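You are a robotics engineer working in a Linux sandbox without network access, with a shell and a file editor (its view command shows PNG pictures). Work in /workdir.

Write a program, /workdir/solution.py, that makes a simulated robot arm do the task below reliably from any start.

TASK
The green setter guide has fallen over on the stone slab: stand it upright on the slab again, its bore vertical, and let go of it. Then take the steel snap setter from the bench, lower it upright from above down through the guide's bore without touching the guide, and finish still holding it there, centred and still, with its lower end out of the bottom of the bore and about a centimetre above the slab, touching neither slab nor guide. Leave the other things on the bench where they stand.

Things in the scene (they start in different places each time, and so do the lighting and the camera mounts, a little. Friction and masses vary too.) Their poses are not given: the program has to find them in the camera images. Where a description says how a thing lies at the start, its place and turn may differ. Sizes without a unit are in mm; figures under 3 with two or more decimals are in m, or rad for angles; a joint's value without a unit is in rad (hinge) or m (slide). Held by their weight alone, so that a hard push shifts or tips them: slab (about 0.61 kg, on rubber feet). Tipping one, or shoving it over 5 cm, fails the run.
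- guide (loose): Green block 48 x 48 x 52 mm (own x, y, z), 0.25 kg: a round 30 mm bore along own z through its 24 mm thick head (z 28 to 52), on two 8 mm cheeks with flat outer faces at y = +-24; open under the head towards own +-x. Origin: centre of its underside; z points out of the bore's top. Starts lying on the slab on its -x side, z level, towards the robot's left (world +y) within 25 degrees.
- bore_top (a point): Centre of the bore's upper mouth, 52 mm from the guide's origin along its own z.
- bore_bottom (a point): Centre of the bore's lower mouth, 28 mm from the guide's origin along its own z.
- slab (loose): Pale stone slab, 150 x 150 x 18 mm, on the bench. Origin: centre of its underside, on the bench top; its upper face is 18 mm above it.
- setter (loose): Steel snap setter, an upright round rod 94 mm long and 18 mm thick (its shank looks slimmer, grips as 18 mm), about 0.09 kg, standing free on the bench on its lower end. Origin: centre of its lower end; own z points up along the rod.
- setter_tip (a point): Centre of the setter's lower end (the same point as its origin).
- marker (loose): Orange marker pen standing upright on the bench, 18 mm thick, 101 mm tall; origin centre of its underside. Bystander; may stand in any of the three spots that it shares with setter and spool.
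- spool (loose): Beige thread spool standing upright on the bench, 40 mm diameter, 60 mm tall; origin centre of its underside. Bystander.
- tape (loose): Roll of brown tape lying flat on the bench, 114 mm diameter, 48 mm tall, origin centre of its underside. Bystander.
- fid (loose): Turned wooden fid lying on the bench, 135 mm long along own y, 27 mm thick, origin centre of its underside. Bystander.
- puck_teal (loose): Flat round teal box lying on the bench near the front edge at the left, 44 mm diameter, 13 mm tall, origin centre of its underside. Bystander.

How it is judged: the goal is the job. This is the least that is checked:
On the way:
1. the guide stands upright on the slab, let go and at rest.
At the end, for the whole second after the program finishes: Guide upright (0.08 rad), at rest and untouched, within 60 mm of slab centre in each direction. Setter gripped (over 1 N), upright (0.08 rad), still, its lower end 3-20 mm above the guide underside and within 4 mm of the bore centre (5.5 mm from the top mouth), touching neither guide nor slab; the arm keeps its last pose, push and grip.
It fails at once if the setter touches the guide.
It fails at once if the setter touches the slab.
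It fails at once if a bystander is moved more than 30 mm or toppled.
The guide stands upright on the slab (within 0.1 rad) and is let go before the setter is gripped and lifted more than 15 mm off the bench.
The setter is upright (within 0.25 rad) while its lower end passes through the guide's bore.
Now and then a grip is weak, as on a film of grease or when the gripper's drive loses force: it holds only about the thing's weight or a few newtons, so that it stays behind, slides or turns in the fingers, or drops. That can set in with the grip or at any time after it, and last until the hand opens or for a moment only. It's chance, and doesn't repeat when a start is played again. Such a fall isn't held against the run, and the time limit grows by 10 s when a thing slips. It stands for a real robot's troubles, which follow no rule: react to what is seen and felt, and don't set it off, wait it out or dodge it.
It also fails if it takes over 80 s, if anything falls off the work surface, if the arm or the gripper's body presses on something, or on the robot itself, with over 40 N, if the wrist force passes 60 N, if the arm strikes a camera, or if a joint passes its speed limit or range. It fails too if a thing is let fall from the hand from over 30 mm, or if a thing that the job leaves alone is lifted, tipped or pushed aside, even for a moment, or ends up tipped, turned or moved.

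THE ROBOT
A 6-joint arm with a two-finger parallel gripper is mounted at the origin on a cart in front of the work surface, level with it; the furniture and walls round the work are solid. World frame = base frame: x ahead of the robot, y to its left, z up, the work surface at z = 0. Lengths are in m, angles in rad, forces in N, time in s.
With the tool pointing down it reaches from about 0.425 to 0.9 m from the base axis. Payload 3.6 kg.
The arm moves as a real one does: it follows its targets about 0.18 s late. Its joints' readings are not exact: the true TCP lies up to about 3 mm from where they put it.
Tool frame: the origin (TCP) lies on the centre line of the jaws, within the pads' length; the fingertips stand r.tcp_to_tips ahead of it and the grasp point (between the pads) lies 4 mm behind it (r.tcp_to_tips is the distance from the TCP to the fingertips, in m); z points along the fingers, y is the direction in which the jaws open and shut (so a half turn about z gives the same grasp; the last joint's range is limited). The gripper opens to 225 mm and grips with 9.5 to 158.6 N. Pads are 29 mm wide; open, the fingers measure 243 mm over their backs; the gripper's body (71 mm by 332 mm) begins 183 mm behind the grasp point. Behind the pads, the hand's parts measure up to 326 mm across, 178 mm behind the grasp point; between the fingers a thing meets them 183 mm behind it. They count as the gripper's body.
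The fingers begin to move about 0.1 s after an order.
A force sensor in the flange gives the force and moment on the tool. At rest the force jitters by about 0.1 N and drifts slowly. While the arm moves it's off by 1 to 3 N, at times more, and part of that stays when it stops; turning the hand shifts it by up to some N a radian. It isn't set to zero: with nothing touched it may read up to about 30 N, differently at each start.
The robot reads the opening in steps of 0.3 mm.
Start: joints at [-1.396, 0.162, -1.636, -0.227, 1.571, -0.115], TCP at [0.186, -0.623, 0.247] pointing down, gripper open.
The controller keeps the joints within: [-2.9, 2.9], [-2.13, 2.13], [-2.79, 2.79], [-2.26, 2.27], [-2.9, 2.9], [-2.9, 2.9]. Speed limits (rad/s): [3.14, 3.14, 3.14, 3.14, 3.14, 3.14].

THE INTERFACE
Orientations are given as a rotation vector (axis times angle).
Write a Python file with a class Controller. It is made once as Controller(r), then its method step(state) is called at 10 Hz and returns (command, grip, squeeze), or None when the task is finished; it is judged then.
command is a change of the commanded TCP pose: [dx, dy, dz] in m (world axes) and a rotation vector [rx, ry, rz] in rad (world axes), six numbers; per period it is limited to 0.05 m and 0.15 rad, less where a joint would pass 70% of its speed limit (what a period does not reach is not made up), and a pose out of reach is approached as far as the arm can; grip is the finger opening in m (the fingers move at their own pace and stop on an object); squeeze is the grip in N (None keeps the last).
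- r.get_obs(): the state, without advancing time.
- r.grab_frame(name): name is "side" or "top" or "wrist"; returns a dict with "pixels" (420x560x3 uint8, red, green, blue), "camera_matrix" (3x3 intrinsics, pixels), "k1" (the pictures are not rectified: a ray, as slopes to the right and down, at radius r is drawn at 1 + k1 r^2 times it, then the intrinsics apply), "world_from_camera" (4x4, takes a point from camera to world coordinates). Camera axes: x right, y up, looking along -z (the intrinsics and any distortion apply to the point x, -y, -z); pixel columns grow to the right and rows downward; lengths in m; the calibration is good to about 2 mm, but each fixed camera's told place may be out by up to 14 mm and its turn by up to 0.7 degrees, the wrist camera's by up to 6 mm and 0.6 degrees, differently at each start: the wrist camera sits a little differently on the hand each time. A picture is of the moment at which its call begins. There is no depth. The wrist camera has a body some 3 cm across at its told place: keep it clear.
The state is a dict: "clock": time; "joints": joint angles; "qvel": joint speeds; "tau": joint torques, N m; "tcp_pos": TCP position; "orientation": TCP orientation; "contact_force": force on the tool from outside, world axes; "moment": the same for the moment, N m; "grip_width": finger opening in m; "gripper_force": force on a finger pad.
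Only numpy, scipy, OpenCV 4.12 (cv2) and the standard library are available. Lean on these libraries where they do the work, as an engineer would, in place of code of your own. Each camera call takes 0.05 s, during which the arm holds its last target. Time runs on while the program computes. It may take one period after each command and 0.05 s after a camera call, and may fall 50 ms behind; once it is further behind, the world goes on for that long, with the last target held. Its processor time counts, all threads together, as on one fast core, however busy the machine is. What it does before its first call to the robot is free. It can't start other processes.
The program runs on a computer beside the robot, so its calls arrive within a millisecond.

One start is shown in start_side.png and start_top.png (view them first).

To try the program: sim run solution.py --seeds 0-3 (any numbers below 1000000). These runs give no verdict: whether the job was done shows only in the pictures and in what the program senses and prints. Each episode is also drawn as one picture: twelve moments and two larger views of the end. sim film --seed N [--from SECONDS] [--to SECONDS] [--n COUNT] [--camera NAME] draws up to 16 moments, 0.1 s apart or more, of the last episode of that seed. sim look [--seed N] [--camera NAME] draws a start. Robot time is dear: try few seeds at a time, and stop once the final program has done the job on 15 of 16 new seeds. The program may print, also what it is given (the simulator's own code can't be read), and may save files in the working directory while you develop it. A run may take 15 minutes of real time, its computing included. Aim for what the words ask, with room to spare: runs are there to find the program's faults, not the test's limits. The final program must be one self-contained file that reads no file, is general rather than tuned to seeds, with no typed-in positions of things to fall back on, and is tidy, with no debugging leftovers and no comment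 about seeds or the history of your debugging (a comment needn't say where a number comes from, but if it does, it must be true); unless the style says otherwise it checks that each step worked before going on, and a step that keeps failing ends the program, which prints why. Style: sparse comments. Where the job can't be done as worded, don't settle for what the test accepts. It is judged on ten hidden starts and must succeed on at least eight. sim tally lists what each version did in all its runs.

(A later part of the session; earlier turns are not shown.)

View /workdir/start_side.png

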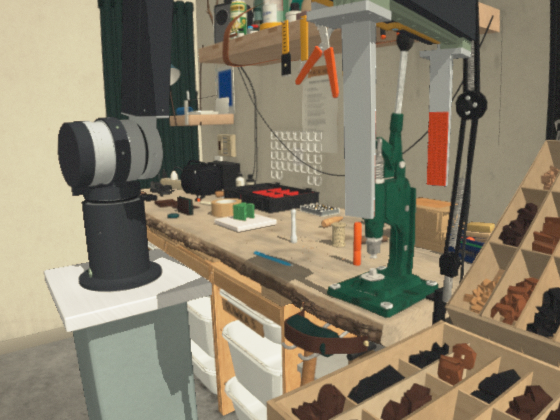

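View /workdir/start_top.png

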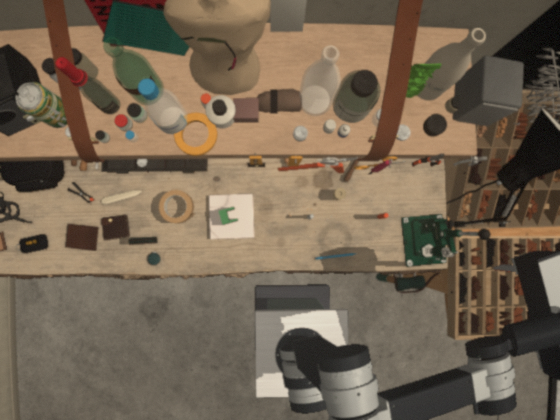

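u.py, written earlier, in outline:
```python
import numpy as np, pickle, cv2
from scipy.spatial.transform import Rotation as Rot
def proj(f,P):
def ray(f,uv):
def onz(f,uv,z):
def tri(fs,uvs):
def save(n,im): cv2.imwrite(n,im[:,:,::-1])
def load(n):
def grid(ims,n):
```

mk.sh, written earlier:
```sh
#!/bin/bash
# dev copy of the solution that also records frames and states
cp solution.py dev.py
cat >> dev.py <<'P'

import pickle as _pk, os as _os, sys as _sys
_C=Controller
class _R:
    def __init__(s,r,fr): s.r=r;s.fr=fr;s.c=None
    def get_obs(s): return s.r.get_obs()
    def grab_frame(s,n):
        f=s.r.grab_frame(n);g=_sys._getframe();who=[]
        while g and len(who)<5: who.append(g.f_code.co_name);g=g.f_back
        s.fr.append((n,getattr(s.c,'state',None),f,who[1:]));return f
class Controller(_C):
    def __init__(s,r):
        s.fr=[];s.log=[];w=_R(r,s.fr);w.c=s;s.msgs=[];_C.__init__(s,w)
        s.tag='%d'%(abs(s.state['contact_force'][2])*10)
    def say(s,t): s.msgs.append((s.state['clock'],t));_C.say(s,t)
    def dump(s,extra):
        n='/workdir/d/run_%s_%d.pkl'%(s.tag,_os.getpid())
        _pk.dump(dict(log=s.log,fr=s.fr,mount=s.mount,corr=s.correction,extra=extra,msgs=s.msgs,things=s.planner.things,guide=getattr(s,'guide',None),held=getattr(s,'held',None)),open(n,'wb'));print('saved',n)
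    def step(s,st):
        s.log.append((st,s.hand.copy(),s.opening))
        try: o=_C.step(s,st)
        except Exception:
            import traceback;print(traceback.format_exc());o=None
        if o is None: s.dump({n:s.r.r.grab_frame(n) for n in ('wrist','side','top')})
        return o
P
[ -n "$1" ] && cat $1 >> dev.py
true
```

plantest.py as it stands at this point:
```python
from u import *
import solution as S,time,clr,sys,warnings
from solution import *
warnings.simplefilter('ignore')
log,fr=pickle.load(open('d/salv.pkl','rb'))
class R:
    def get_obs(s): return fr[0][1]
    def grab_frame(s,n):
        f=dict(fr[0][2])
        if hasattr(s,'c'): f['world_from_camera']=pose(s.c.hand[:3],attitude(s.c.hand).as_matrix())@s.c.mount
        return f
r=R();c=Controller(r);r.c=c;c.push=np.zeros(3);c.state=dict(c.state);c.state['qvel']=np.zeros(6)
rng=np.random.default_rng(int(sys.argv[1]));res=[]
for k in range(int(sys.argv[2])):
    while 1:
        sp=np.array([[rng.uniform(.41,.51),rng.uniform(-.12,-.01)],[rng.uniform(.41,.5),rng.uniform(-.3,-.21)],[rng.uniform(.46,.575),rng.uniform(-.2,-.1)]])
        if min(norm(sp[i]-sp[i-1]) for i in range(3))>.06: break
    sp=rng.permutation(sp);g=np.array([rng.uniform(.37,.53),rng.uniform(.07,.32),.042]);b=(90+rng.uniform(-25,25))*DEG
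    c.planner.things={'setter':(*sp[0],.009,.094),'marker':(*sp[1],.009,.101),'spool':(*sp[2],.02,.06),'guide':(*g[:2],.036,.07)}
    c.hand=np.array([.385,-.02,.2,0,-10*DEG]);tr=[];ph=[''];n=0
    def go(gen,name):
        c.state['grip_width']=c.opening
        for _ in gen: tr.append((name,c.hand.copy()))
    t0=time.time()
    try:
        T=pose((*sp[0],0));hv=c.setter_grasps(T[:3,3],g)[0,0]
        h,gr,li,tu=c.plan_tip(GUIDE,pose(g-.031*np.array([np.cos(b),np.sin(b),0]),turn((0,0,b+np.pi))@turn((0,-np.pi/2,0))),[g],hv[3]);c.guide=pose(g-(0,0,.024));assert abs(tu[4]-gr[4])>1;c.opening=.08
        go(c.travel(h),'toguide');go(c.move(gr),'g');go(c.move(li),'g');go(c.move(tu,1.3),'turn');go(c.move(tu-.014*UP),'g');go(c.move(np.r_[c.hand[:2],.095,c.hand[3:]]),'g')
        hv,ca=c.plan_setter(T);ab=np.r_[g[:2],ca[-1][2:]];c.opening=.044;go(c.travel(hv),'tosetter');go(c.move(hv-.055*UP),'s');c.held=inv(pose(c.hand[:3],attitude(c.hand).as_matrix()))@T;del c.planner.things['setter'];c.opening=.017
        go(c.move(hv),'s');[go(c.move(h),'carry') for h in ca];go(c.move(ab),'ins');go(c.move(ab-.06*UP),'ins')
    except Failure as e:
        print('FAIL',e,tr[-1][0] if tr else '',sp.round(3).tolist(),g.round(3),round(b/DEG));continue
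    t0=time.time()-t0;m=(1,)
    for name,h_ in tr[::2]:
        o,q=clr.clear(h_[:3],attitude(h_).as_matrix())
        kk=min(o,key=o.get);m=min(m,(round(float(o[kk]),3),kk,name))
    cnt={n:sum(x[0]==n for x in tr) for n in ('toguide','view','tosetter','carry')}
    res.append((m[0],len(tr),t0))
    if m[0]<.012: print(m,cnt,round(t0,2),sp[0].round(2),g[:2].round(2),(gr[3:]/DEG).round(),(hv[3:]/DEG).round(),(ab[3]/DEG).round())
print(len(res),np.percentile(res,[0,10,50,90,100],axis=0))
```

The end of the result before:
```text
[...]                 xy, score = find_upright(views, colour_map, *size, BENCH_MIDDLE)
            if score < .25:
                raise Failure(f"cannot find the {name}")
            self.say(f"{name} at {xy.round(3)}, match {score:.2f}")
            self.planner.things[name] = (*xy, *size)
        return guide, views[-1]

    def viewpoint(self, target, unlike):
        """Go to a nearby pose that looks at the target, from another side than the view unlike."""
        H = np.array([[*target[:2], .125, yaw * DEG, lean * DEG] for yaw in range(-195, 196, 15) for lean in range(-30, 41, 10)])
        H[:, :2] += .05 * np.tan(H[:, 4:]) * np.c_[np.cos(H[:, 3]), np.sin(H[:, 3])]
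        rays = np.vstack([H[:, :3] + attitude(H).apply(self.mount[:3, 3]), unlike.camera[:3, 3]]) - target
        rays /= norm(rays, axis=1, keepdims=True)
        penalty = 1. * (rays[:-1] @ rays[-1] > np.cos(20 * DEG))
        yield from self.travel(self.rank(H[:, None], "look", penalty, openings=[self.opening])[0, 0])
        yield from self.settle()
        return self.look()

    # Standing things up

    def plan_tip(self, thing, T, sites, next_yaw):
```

```bash
cd /workdir; sim run solution.py --seeds 200-207 | tee d/f1.txt | grep -v "off by"
```

```text
seed 200: ran (34.82 s, 0.57 s of it while the program computed)
  peaks (forces smoothed over 0.04 s; joint_speed as a share of its limit): {'wrist_N': 7.44, 'joint_speed': 0.42}
  printed:
      4.4 s  setter at [ 0.466 -0.243], match 1.00
      4.4 s  marker at [ 0.408 -0.027], match 1.00
      4.4 s  spool at [ 0.49  -0.119], match 0.96
      4.4 s  guide at [0.472 0.213 0.042], bore along [-0.03  1.    0.  ], outline agreement 0.87
      9.7 s  guide gripped
     17.0 s  guide at [0.473 0.214 0.049], bore along [0. 0. 1.], outline agreement 0.95
     22.2 s  setter between the fingers, outline agreement 1.00
     22.9 s  setter gripped
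     33.5 s  setter held 0.2 mm off centre, 11.1 mm above the slab
     33.5 s  done
seed 201: ran (35.1 s, 0.65 s of it while the program computed)
  peaks (forces smoothed over 0.04 s; joint_speed as a share of its limit): {'wrist_N': 8.99, 'joint_speed': 0.42}
  printed:
      4.5 s  setter at [ 0.489 -0.151], match 0.73
      4.5 s  marker at [ 0.4   -0.255], match 1.00
      4.5 s  spool at [ 0.445 -0.075], match 0.96
      6.5 s  guide at [0.425 0.209 0.042], bore along [-0.19  0.98  0.  ], outline agreement 1.00
     11.0 s  guide gripped
     18.0 s  guide at [0.426 0.21  0.049], bore along [0. 0. 1.], outline agreement 0.95
     22.9 s  setter between the fingers, outline agreement 1.00
     23.6 s  setter gripped
     33.8 s  setter held 0.1 mm off centre, 11.1 mm above the slab
     33.8 s  done
seed 202: ran (37.67 s, 0.72 s of it while the program computed)
  peaks (forces smoothed over 0.04 s; joint_speed as a share of its limit): {'wrist_N': 6.94, 'joint_speed': 0.27}
  printed:
      4.5 s  setter at [ 0.43  -0.304], match 1.00
      4.5 s  marker at [ 0.466 -0.165], match 1.00
      4.5 s  spool at [ 0.456 -0.05 ], match 0.93
      4.5 s  guide at [0.444 0.201 0.042], bore along [-0.28  0.96  0.  ], outline agreement 0.95
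     10.8 s  only 14 N on the guide; gripping again
     11.8 s  guide gripped
     19.3 s  guide at [0.445 0.202 0.049], bore along [0. 0. 1.], outline agreement 0.98
     24.9 s  setter between the fingers, outline agreement 0.75
     25.5 s  setter gripped
     36.3 s  setter held 0.3 mm off centre, 11.1 mm above the slab
     36.3 s  done
seed 203: ran (35.78 s, 0.68 s of it while the program computed)
  peaks (forces smoothed over 0.04 s; joint_speed as a share of its limit): {'wrist_N': 6.01, 'joint_speed': 0.27}
  printed:
      4.6 s  setter at [0.503 0.01 ], match 1.00
      4.6 s  marker at [ 0.513 -0.109], match 1.00
      4.6 s  spool at [ 0.4   -0.272], match 0.99
      4.6 s  guide at [0.409 0.227 0.042], bore along [-0.07  1.    0.  ], outline agreement 0.99
     10.6 s  guide gripped
     18.1 s  guide at [0.41  0.227 0.049], bore along [0. 0. 1.], outline agreement 0.99
     23.3 s  setter between the fingers, outline agreement 0.98
     23.9 s  setter gripped
     34.4 s  setter held 0.7 mm off centre, 10.7 mm above the slab
     34.4 s  done
seed 204: ran (35.48 s, 0.68 s of it while the program computed)
  peaks (forces smoothed over 0.04 s; joint_speed as a share of its limit): {'wrist_N': 8.21, 'joint_speed': 0.28}
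  printed:
      4.5 s  setter at [ 0.506 -0.093], match 1.00
      4.5 s  marker at [ 0.444 -0.243], match 1.00
      4.5 s  spool at [ 0.503 -0.204], match 0.91
      4.5 s  guide at [0.44  0.236 0.042], bore along [-0.03  1.    0.  ], outline agreement 1.00
     10.6 s  guide gripped
     18.1 s  guide at [0.441 0.236 0.049], bore along [0. 0. 1.], outline agreement 0.99
     24.0 s  setter between the fingers, outline agreement 0.89
     24.6 s  setter gripped
     34.1 s  setter held 0.2 mm off centre, 11.1 mm above the slab
     34.1 s  done
seed 205: ran (48.86 s, 0.81 s of it while the program computed)
  peaks (forces smoothed over 0.04 s; joint_speed as a share of its limit): {'wrist_N': 7.72, 'joint_speed': 0.4}
  printed:
      4.5 s  setter at [ 0.559 -0.196], match 1.00
      4.5 s  marker at [ 0.4   -0.014], match 1.00
      4.5 s  spool at [ 0.462 -0.279], match 1.00
      4.5 s  guide at [0.469 0.107 0.042], bore along [0.02 1.   0.  ], outline agreement 0.98
     10.5 s  guide gripped
     17.7 s  guide at [0.471 0.108 0.049], bore along [0. 0. 1.], outline agreement 0.96
     22.9 s  setter between the fingers, outline agreement 0.97
     23.5 s  setter gripped
     26.5 s  the setter slipped 3 mm; taking a fresh grip
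     37.3 s  setter between the fingers, outline agreement 0.97
     37.9 s  setter gripped
     47.5 s  setter held 0.2 mm off centre, 11.1 mm above the slab
     47.5 s  done
seed 206: ran (34.18 s, 0.68 s of it while the program computed)
  peaks (forces smoothed over 0.04 s; joint_speed as a share of its limit): {'wrist_N': 9.34, 'joint_speed': 0.4}
  printed:
      4.6 s  setter at [ 0.417 -0.082], match 1.00
      4.6 s  marker at [ 0.536 -0.15 ], match 1.00
      4.6 s  spool at [ 0.445 -0.27 ], match 0.99
      4.6 s  guide at [0.43  0.195 0.042], bore along [-0.19  0.98  0.  ], outline agreement 0.93
     10.5 s  guide gripped
     17.7 s  guide at [0.43  0.197 0.048], bore along [0. 0. 1.], outline agreement 0.96
     22.3 s  setter between the fingers, outline agreement 0.95
     23.0 s  setter gripped
     32.8 s  setter held 0.1 mm off centre, 11.0 mm above the slab
     32.8 s  done
seed 207: ran (36.13 s, 0.68 s of it while the program computed)
  peaks (forces smoothed over 0.04 s; joint_speed as a share of its limit): {'wrist_N': 8.32, 'joint_speed': 0.27}
  printed:
      4.6 s  setter at [ 0.37  -0.274], match 1.00
      4.6 s  marker at [ 0.492 -0.134], match 1.00
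      4.6 s  spool at [ 0.424 -0.079], match 0.96
      4.6 s  guide at [0.414 0.192 0.042], bore along [-0.12  0.99  0.  ], outline agreement 1.00
     10.7 s  guide gripped
     18.1 s  guide at [0.415 0.191 0.049], bore along [0. 0. 1.], outline agreement 0.99
     23.8 s  setter between the fingers, outline agreement 0.95
     24.4 s  setter gripped
     34.8 s  setter held 0.3 mm off centre, 11.1 mm above the slab
     34.8 s  done
seed 200 drawn, picture: /workdir/pics/film_33_200.png
seed 201 drawn, picture: /workdir/pics/film_33_201.png
seed 202 drawn, picture: /workdir/pics/film_33_202.png
seed 203 drawn, picture: /workdir/pics/film_33_203.png
seed 204 drawn, picture: /workdir/pics/film_33_204.png
seed 205 drawn, picture: /workdir/pics/film_33_205.png
seed 206 drawn, picture: /workdir/pics/film_33_206.png
seed 207 drawn, picture: /workdir/pics/film_33_207.png
8 run
```

```bash
cd /workdir; cat > ends2.py <<'E'
import cv2,sys,glob,numpy as np
from u import grid
ims=[]
for n in sorted(glob.glob(sys.argv[1])):
    im=cv2.imread(n);a=cv2.resize(im[675+130:675+330,190:400],None,fx=2,fy=2,interpolation=cv2.INTER_CUBIC)
    b=cv2.resize(im[675+170:675+310,600+210:600+480],(420,218),interpolation=cv2.INTER_CUBIC)
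    a=cv2.convertScaleAbs(np.vstack([a,b]),alpha=1.25);cv2.putText(a,n[-7:-4],(3,18),0,.7,(0,255,255),2);ims.append(a)
cv2.imwrite('v2.png',grid(ims,4))
E
python3 ends2.py 'pics/film_33_*'; sim film --seed 205 --from 25.4 --to 26.9 --n 8 --camera wrist
sed -i 's/\[rng.uniform(.41,.51),rng.uniform(-.12,-.01)\],\[rng.uniform(.41,.5),rng.uniform(-.3,-.21)\],\[rng.uniform(.46,.575),rng.uniform(-.2,-.1)\]/[rng.uniform(.38,.52),rng.uniform(-.12,.02)],[rng.uniform(.36,.5),rng.uniform(-.32,-.2)],[rng.uniform(.45,.58),rng.uniform(-.22,-.09)]/' plantest.py
for i in 4 5 6 7; do OMP_NUM_THREADS=1 python3 plantest.py $i 120 > d/pu$i.txt & done; wait; cat d/pu?.txt
```

View /workdir/v2.png

```text
picture: /workdir/pics/part_2_205.png
(0.01, 'ruler', 'tosetter') {'toguide': 35, 'view': 0, 'tosetter': 31, 'carry': 21} 0.51 [ 0.51 -0.01] [0.43 0.21] [107.  50.] [110.  25.] 110.0
(0.01, 'plier2', 'turn') {'toguide': 36, 'view': 0, 'tosetter': 38, 'carry': 22} 0.79 [ 0.51 -0.16] [0.53 0.11] [106.  35.] [90. 40.] 90.0
(0.01, 'plier', 'turn') {'toguide': 25, 'view': 0, 'tosetter': 6, 'carry': 17} 0.15 [0.43 0.01] [0.46 0.07] [-107.  -40.] [-110.   45.] -110.0
(0.006, 'file', 's') {'toguide': 34, 'view': 0, 'tosetter': 28, 'carry': 29} 0.35 [ 0.57 -0.15] [0.44 0.15] [-90. -40.] [-130.   15.] -130.0
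(0.004, 'shelf', 'turn') {'toguide': 36, 'view': 0, 'tosetter': 41, 'carry': 31} 0.54 [ 0.5 -0.2] [0.52 0.21] [69. 45.] [100.  40.] 100.0
(0.009, 'plier', 'tosetter') {'toguide': 36, 'view': 0, 'tosetter': 37, 'carry': 19} 0.38 [ 0.57 -0.12] [0.49 0.07] [94. 50.] [110.  40.] 110.0
120 [[  0.004  106.       0.1478]
 [  0.0139 135.       0.2668]
 [  0.02   146.       0.359 ]
 [  0.025  162.1      0.5295]
 [  0.031  181.       0.7915]]
FAIL no clear route for the hand g [[0.566, -0.189], [0.444, -0.202], [0.41, -0.062]] [0.517 0.095 0.042] 108
FAIL no clear route for the hand g [[0.569, -0.203], [0.456, -0.058], [0.364, -0.301]] [0.522 0.098 0.042] 85
(0.011, 'ruler', 'turn') {'toguide': 38, 'view': 0, 'tosetter': 30, 'carry': 18} 0.36 [ 0.46 -0.01] [0.52 0.12] [71. 50.] [110.  25.] 110.0
(0.01, 'file', 'tosetter') {'toguide': 28, 'view': 0, 'tosetter': 30, 'carry': 26} 0.44 [ 0.57 -0.12] [0.47 0.23] [-108.  -40.] [-150.   20.] -140.0
(0.011, 'file', 'tosetter') {'toguide': 30, 'view': 0, 'tosetter': 23, 'carry': 19} 0.39 [ 0.43 -0.07] [0.45 0.07] [-99. -40.] [-120.   30.] -120.0
118 [[  0.01   123.       0.1766]
 [  0.015  133.       0.2583]
 [  0.021  144.       0.3586]
 [  0.025  160.       0.5292]
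 [  0.033  179.       0.85  ]]
(0.011, 'plier', 'tosetter') {'toguide': 31, 'view': 0, 'tosetter': 33, 'carry': 13} 0.45 [ 0.49 -0.04] [0.44 0.26] [84. 35.] [120.  25.] 120.0
(0.011, 'file', 'tosetter') {'toguide': 34, 'view': 0, 'tosetter': 33, 'carry': 18} 0.78 [ 0.47 -0.  ] [0.49 0.08] [76. 40.] [90. 30.] 90.0
(0.011, 'lever', 'tosetter') {'toguide': 27, 'view': 0, 'tosetter': 27, 'carry': 23} 0.35 [ 0.48 -0.21] [0.46 0.09] [-68. -40.] [-140.   15.] -140.0
(0.01, 'file', 'tosetter') {'toguide': 25, 'view': 0, 'tosetter': 26, 'carry': 24} 0.26 [ 0.49 -0.12] [0.46 0.18] [-94. -40.] [-130.   20.] -130.0
(0.008, 'shelf', 'toguide') {'toguide': 36, 'view': 0, 'tosetter': 41, 'carry': 27} 0.36 [ 0.51 -0.18] [0.52 0.29] [72. 35.] [90. 40.] 90.0
(0.011, 'file', 'tosetter') {'toguide': 32, 'view': 0, 'tosetter': 22, 'carry': 18} 0.36 [0.44 0.  ] [0.47 0.07] [-96. -50.] [-120.   20.] -140.0
120 [[  0.008  130.       0.2406]
 [  0.014  133.9      0.2619]
 [  0.021  143.       0.3563]
 [  0.027  160.       0.5222]
 [  0.032  168.       0.7808]]
(0.01, 'shelf', 'toguide') {'toguide': 37, 'view': 0, 'tosetter': 36, 'carry': 31} 0.5 [ 0.37 -0.24] [0.52 0.29] [71. 35.] [80. 15.] 90.0
(0.01, 'ruler', 'turn') {'toguide': 38, 'view': 0, 'tosetter': 38, 'carry': 28} 0.55 [ 0.45 -0.25] [0.53 0.12] [78. 40.] [120.  20.] 120.0
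FAIL no clear route for the hand g [[0.544, -0.177], [0.472, -0.286], [0.5, -0.079]] [0.518 0.084 0.042] 105
119 [[  0.01   127.       0.2473]
 [  0.017  135.       0.2572]
 [  0.021  144.       0.3607]
 [  0.0262 159.2      0.5274]
 [  0.031  168.       0.7921]]
```

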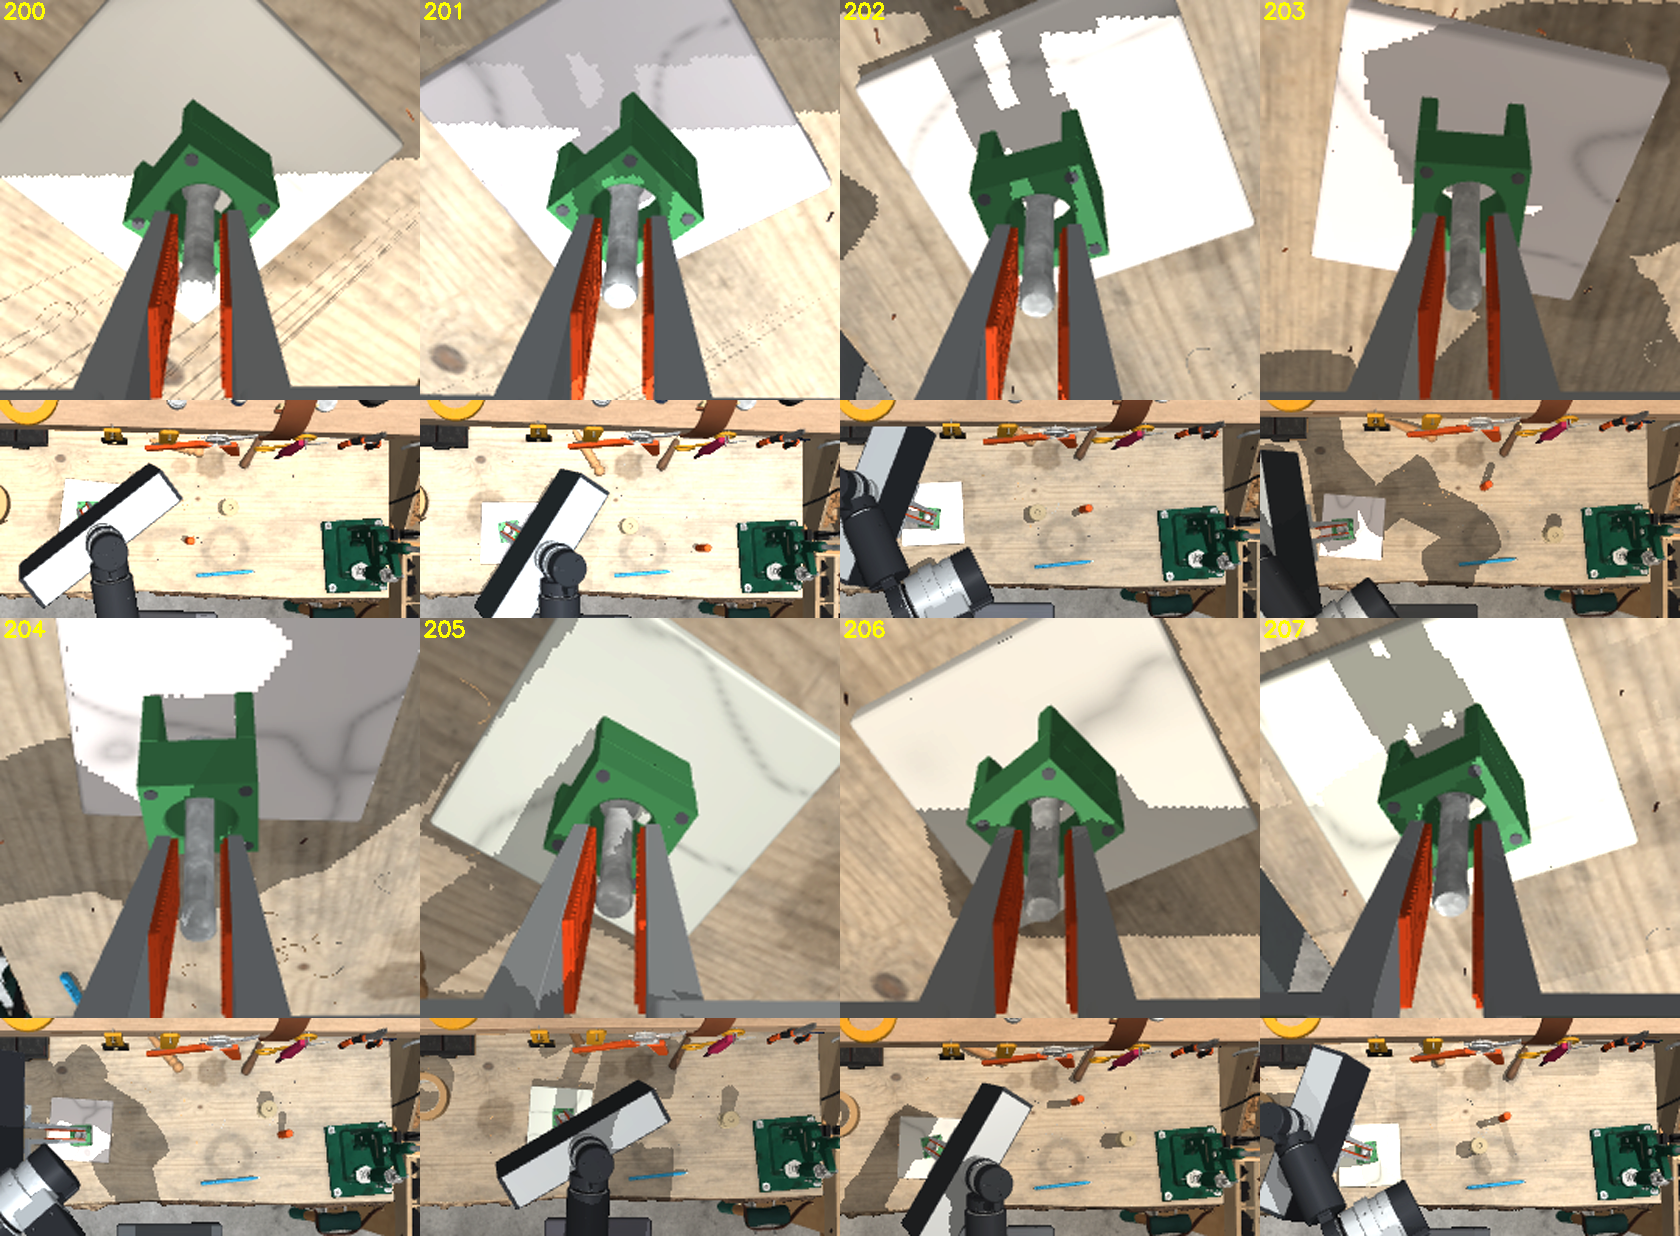

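View /workdir/pics/part_2_205.png

```bash
cd /workdir; sim run solution.py --seeds 208-215 | tee d/f2.txt | grep -v "off by"; python3 ends2.py "pics/film_$(ls -t pics | grep film | head -1 | cut -d_ -f2)_*"; sim tally
```

View /workdir/v2.png

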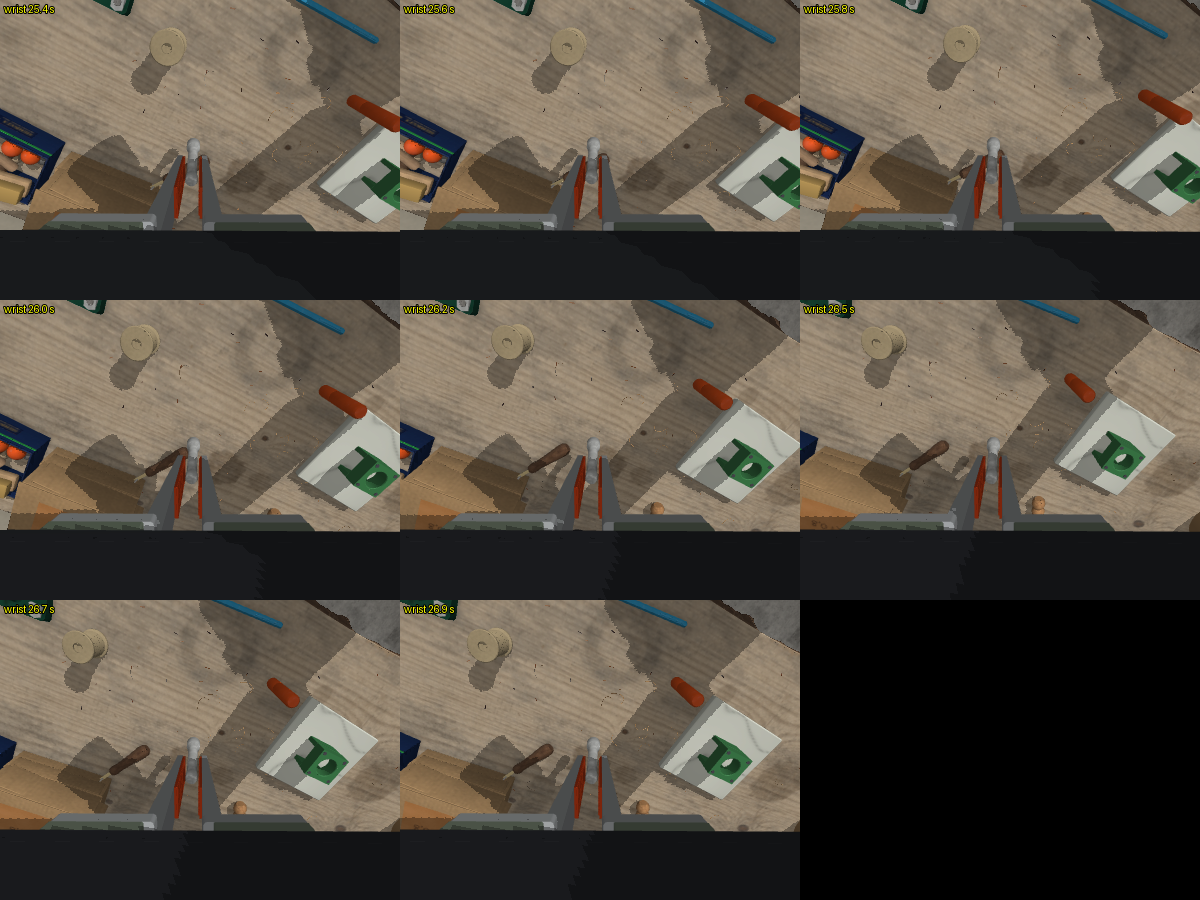

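```text
seed 208: ran (34.78 s, 0.68 s of it while the program computed)
  peaks (forces smoothed over 0.04 s; joint_speed as a share of its limit): {'wrist_N': 6.47, 'joint_speed': 0.41}
  printed:
      4.5 s  setter at [ 0.474 -0.212], match 1.00
      4.5 s  marker at [ 0.528 -0.199], match 1.00
      4.5 s  spool at [ 0.4  -0.11], match 0.96
      4.5 s  guide at [0.473 0.194 0.042], bore along [-0.26  0.96  0.  ], outline agreement 0.96
     10.4 s  guide gripped
     17.7 s  guide at [0.474 0.195 0.049], bore along [0. 0. 1.], outline agreement 0.96
     22.6 s  setter between the fingers, outline agreement 0.99
     23.3 s  setter gripped
     33.4 s  setter held 0.2 mm off centre, 11.1 mm above the slab
     33.4 s  done
seed 209: ran (34.24 s, 0.59 s of it while the program computed)
  peaks (forces smoothed over 0.04 s; joint_speed as a share of its limit): {'wrist_N': 8.4, 'joint_speed': 0.43}
  printed:
      4.6 s  setter at [ 0.458 -0.066], match 1.00
      4.6 s  marker at [ 0.464 -0.303], match 1.00
      4.6 s  spool at [ 0.477 -0.153], match 0.96
      4.6 s  guide at [0.404 0.243 0.042], bore along [-0.08  1.    0.  ], outline agreement 0.99
     10.1 s  guide gripped
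     17.5 s  guide at [0.405 0.245 0.049], bore along [0. 0. 1.], outline agreement 0.96
     22.4 s  setter between the fingers, outline agreement 1.00
     23.0 s  setter gripped
     32.9 s  setter held 0.2 mm off centre, 11.2 mm above the slab
     32.9 s  done
seed 210: ran (37.3 s, 1.25 s of it while the program computed)
  peaks (forces smoothed over 0.04 s; joint_speed as a share of its limit): {'wrist_N': 4.51, 'joint_speed': 0.28}
  printed:
      4.6 s  setter at [ 0.384 -0.307], match 1.00
      4.6 s  marker at [ 0.541 -0.133], match 1.00
      4.6 s  spool at [ 0.476 -0.076], match 0.95
      4.6 s  guide at [0.458 0.18  0.042], bore along [-0.17  0.99  0.  ], outline agreement 0.92
     10.8 s  guide gripped
     18.3 s  guide at [0.459 0.179 0.049], bore along [0. 0. 1.], outline agreement 0.98
     24.6 s  setter between the fingers, outline agreement 0.78
     25.3 s  setter gripped
     36.0 s  setter held 0.6 mm off centre, 11.1 mm above the slab
     36.0 s  done
seed 211: ran (34.84 s, 0.69 s of it while the program computed)
  peaks (forces smoothed over 0.04 s; joint_speed as a share of its limit): {'wrist_N': 5.66, 'joint_speed': 0.42}
  printed:
      4.6 s  setter at [ 0.514 -0.162], match 1.00
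      4.6 s  marker at [ 0.432 -0.261], match 1.00
      4.6 s  spool at [ 0.42  -0.034], match 0.98
      4.6 s  guide at [0.484 0.196 0.042], bore along [-0.2   0.98  0.  ], outline agreement 0.99
     10.6 s  guide gripped
     17.8 s  guide at [0.485 0.197 0.049], bore along [0. 0. 1.], outline agreement 0.94
     22.9 s  setter between the fingers, outline agreement 0.97
     23.6 s  setter gripped
     33.5 s  setter held 0.1 mm off centre, 11.1 mm above the slab
     33.5 s  done
seed 212: ran (44.09 s, 0.79 s of it while the program computed)
  peaks (forces smoothed over 0.04 s; joint_speed as a share of its limit): {'wrist_N': 6.52, 'joint_speed': 0.33}
  printed:
      4.5 s  setter at [ 0.384 -0.294], match 1.00
      4.5 s  marker at [ 0.528 -0.117], match 1.00
      4.5 s  spool at [ 0.422 -0.085], match 0.99
      4.5 s  guide at [0.415 0.149 0.042], bore along [-0.26  0.97  0.  ], outline agreement 0.97
     10.6 s  guide gripped
     12.2 s  the guide slipped; putting it down to try again
     15.7 s  guide at [0.416 0.153 0.042], bore along [-0.25  0.97  0.  ], outline agreement 0.93
     18.8 s  guide gripped
     26.0 s  guide at [0.416 0.149 0.049], bore along [0. 0. 1.], outline agreement 0.96
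     31.7 s  setter between the fingers, outline agreement 0.80
     32.4 s  setter gripped
     42.7 s  setter held 0.2 mm off centre, 11.1 mm above the slab
     42.7 s  done
seed 213: ran (36.86 s, 0.71 s of it while the program computed)
  peaks (forces smoothed over 0.04 s; joint_speed as a share of its limit): {'wrist_N': 6.17, 'joint_speed': 0.36}
  printed:
      4.6 s  setter at [ 0.392 -0.31 ], match 1.00
      4.6 s  marker at [ 0.515 -0.177], match 1.00
      4.6 s  spool at [ 0.459 -0.054], match 0.95
      4.6 s  guide at [0.422 0.258 0.042], bore along [-0.03  1.    0.  ], outline agreement 0.97
     10.5 s  guide gripped
     18.0 s  guide at [0.423 0.258 0.049], bore along [0. 0. 1.], outline agreement 0.98
     24.0 s  setter between the fingers, outline agreement 0.73
     24.7 s  setter gripped
     35.5 s  setter held 0.4 mm off centre, 11.1 mm above the slab
     35.5 s  done
seed 214: ran (35.28 s, 0.72 s of it while the program computed)
  peaks (forces smoothed over 0.04 s; joint_speed as a share of its limit): {'wrist_N': 9.58, 'joint_speed': 0.42}
  printed:
      4.6 s  setter at [ 0.468 -0.16 ], match 1.00
      4.6 s  marker at [ 0.415 -0.257], match 1.00
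      4.6 s  spool at [ 0.471 -0.079], match 0.94
      4.6 s  guide at [0.419 0.154 0.042], bore along [-0.15  0.99  0.  ], outline agreement 0.99
     10.5 s  guide gripped
     17.7 s  guide at [0.42  0.156 0.049], bore along [0. 0. 1.], outline agreement 0.94
     22.4 s  setter between the fingers, outline agreement 0.96
     23.0 s  only 6 N on the setter; gripping again
     23.8 s  setter gripped
     33.9 s  setter held 0.5 mm off centre, 11.3 mm above the slab
     33.9 s  done
seed 215: ran (37.07 s, 1.27 s of it while the program computed)
  peaks (forces smoothed over 0.04 s; joint_speed as a share of its limit): {'wrist_N': 7.36, 'joint_speed': 0.35}
  printed:
      4.5 s  setter at [ 0.521 -0.147], match 1.00
      4.5 s  marker at [ 0.482 -0.261], match 1.00
      4.5 s  spool at [ 0.461 -0.05 ], match 0.93
      4.5 s  guide at [0.486 0.097 0.042], bore along [-0.26  0.97  0.  ], outline agreement 0.99
     11.0 s  guide gripped
     18.3 s  guide at [0.486 0.097 0.049], bore along [0. 0. 1.], outline agreement 0.99
     24.8 s  setter between the fingers, outline agreement 0.94
     25.5 s  only 25 N on the setter; gripping again
     26.3 s  setter gripped
     35.7 s  setter held 0.2 mm off centre, 11.1 mm above the slab
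     35.7 s  done
seed 208 drawn, picture: /workdir/pics/film_41_208.png
seed 209 drawn, picture: /workdir/pics/film_41_209.png
seed 210 drawn, picture: /workdir/pics/film_41_210.png
seed 211 drawn, picture: /workdir/pics/film_41_211.png
seed 212 drawn, picture: /workdir/pics/film_41_212.png
seed 213 drawn, picture: /workdir/pics/film_41_213.png
seed 214 drawn, picture: /workdir/pics/film_41_214.png
seed 215 drawn, picture: /workdir/pics/film_41_215.png
8 run
version 1, probe.py: 3 runs, on seeds 0-2; peak wrist force 0 N, highest fall 0 mm, largest shift of a thing to be left alone 0 mm
version 2, e1.py: 1 runs, on seeds 0; peak wrist force 3 N, highest fall 0 mm, largest shift of a thing to be left alone 0 mm
version 3, dev.py: 1 runs, on seeds 0; peak wrist force 16 N, highest fall 0 mm, largest shift of a thing to be left alone 0 mm
version 4, dev.py: 3 runs, on seeds 1-3; peak wrist force 9 N, highest fall 0 mm, largest shift of a thing to be left alone 0 mm
version 5, dev.py: 6 runs, on seeds 10-15; peak wrist force 10 N, highest fall 0 mm, largest shift of a thing to be left alone 0 mm
version 6, dev.py: 4 runs, on seeds 10-13; peak wrist force 62 N, highest fall 77 mm, largest shift of a thing to be left alone 8 mm
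version 7, dev.py: 3 runs, on seeds 10-11,13; peak wrist force 14 N, highest fall 67 mm, largest shift of a thing to be left alone 8 mm
version 8, dev.py: 2 runs, on seeds 14-15; peak wrist force 32 N, highest fall 2 mm, largest shift of a thing to be left alone 0 mm
version 9, dev.py: 2 runs, on seeds 10,14; peak wrist force 19 N, highest fall 6 mm, largest shift of a thing to be left alone 0 mm
version 10, solution.py as it stands: 16 runs, on seeds 200-215; peak wrist force 10 N, highest fall 0 mm, largest shift of a thing to be left alone 0 mm
```

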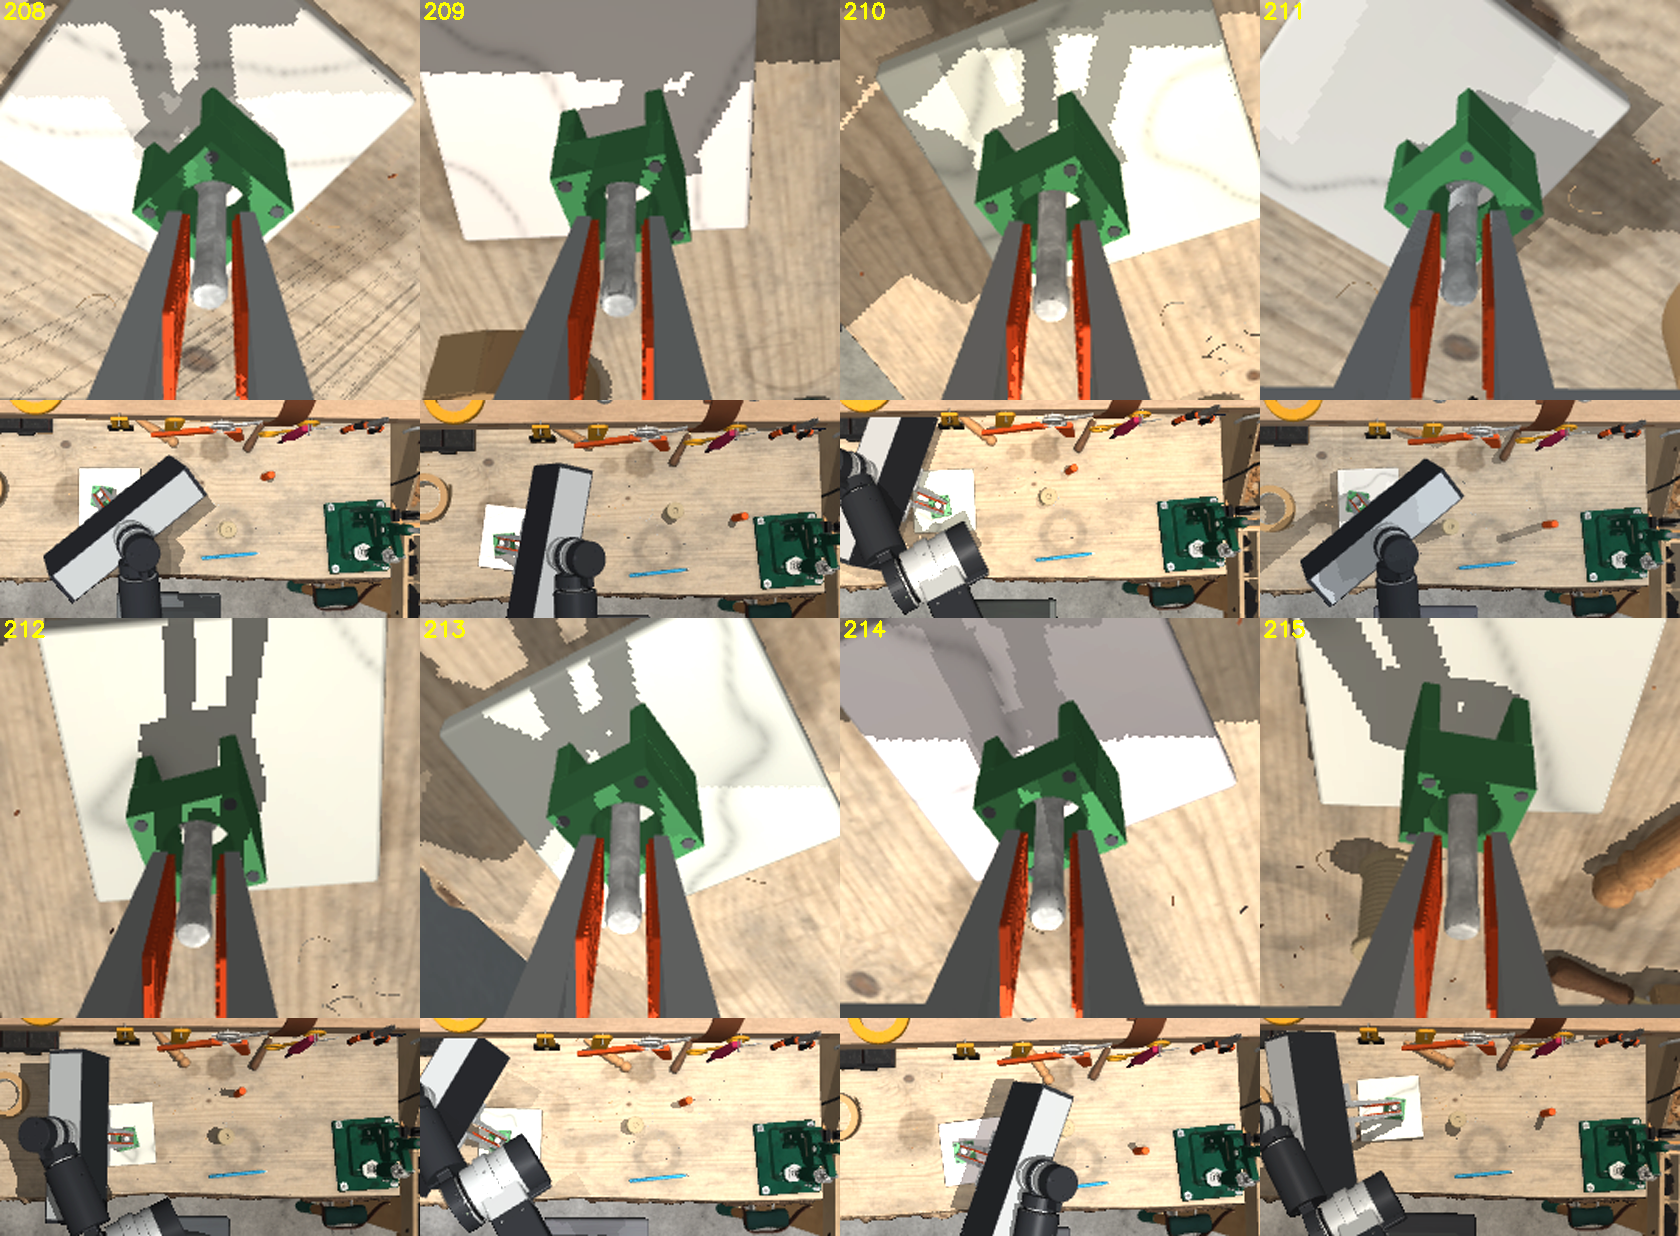

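```bash
cd /workdir; rm -rf d __pycache__ a.py clr.py dev.py e1.py ends*.py ex.py grip.py i2.py inj.py kin.py margins.py mk.sh plantest.py probe.py program.py push.py u.py vis.py v*.png top.png side.png wrist.png; ls; grep -n -i "seed\|open(\|print(" solution.py; sim tally | tail -1
```

```text
pics
solution.py
start_side.png
start_top.png
516:        print(f"{self.state['clock']:5.1f} s  {text}")
573:    def open(self, width):
603:            yield from self.open(thing.opening)
753:        yield from self.open(thing.opening)
906:        yield from self.open(.044)
914:        yield from self.open(.04)
version 10, solution.py as it stands: 16 runs, on seeds 200-215; peak wrist force 10 N, highest fall 0 mm, largest shift of a thing to be left alone 0 mm
```

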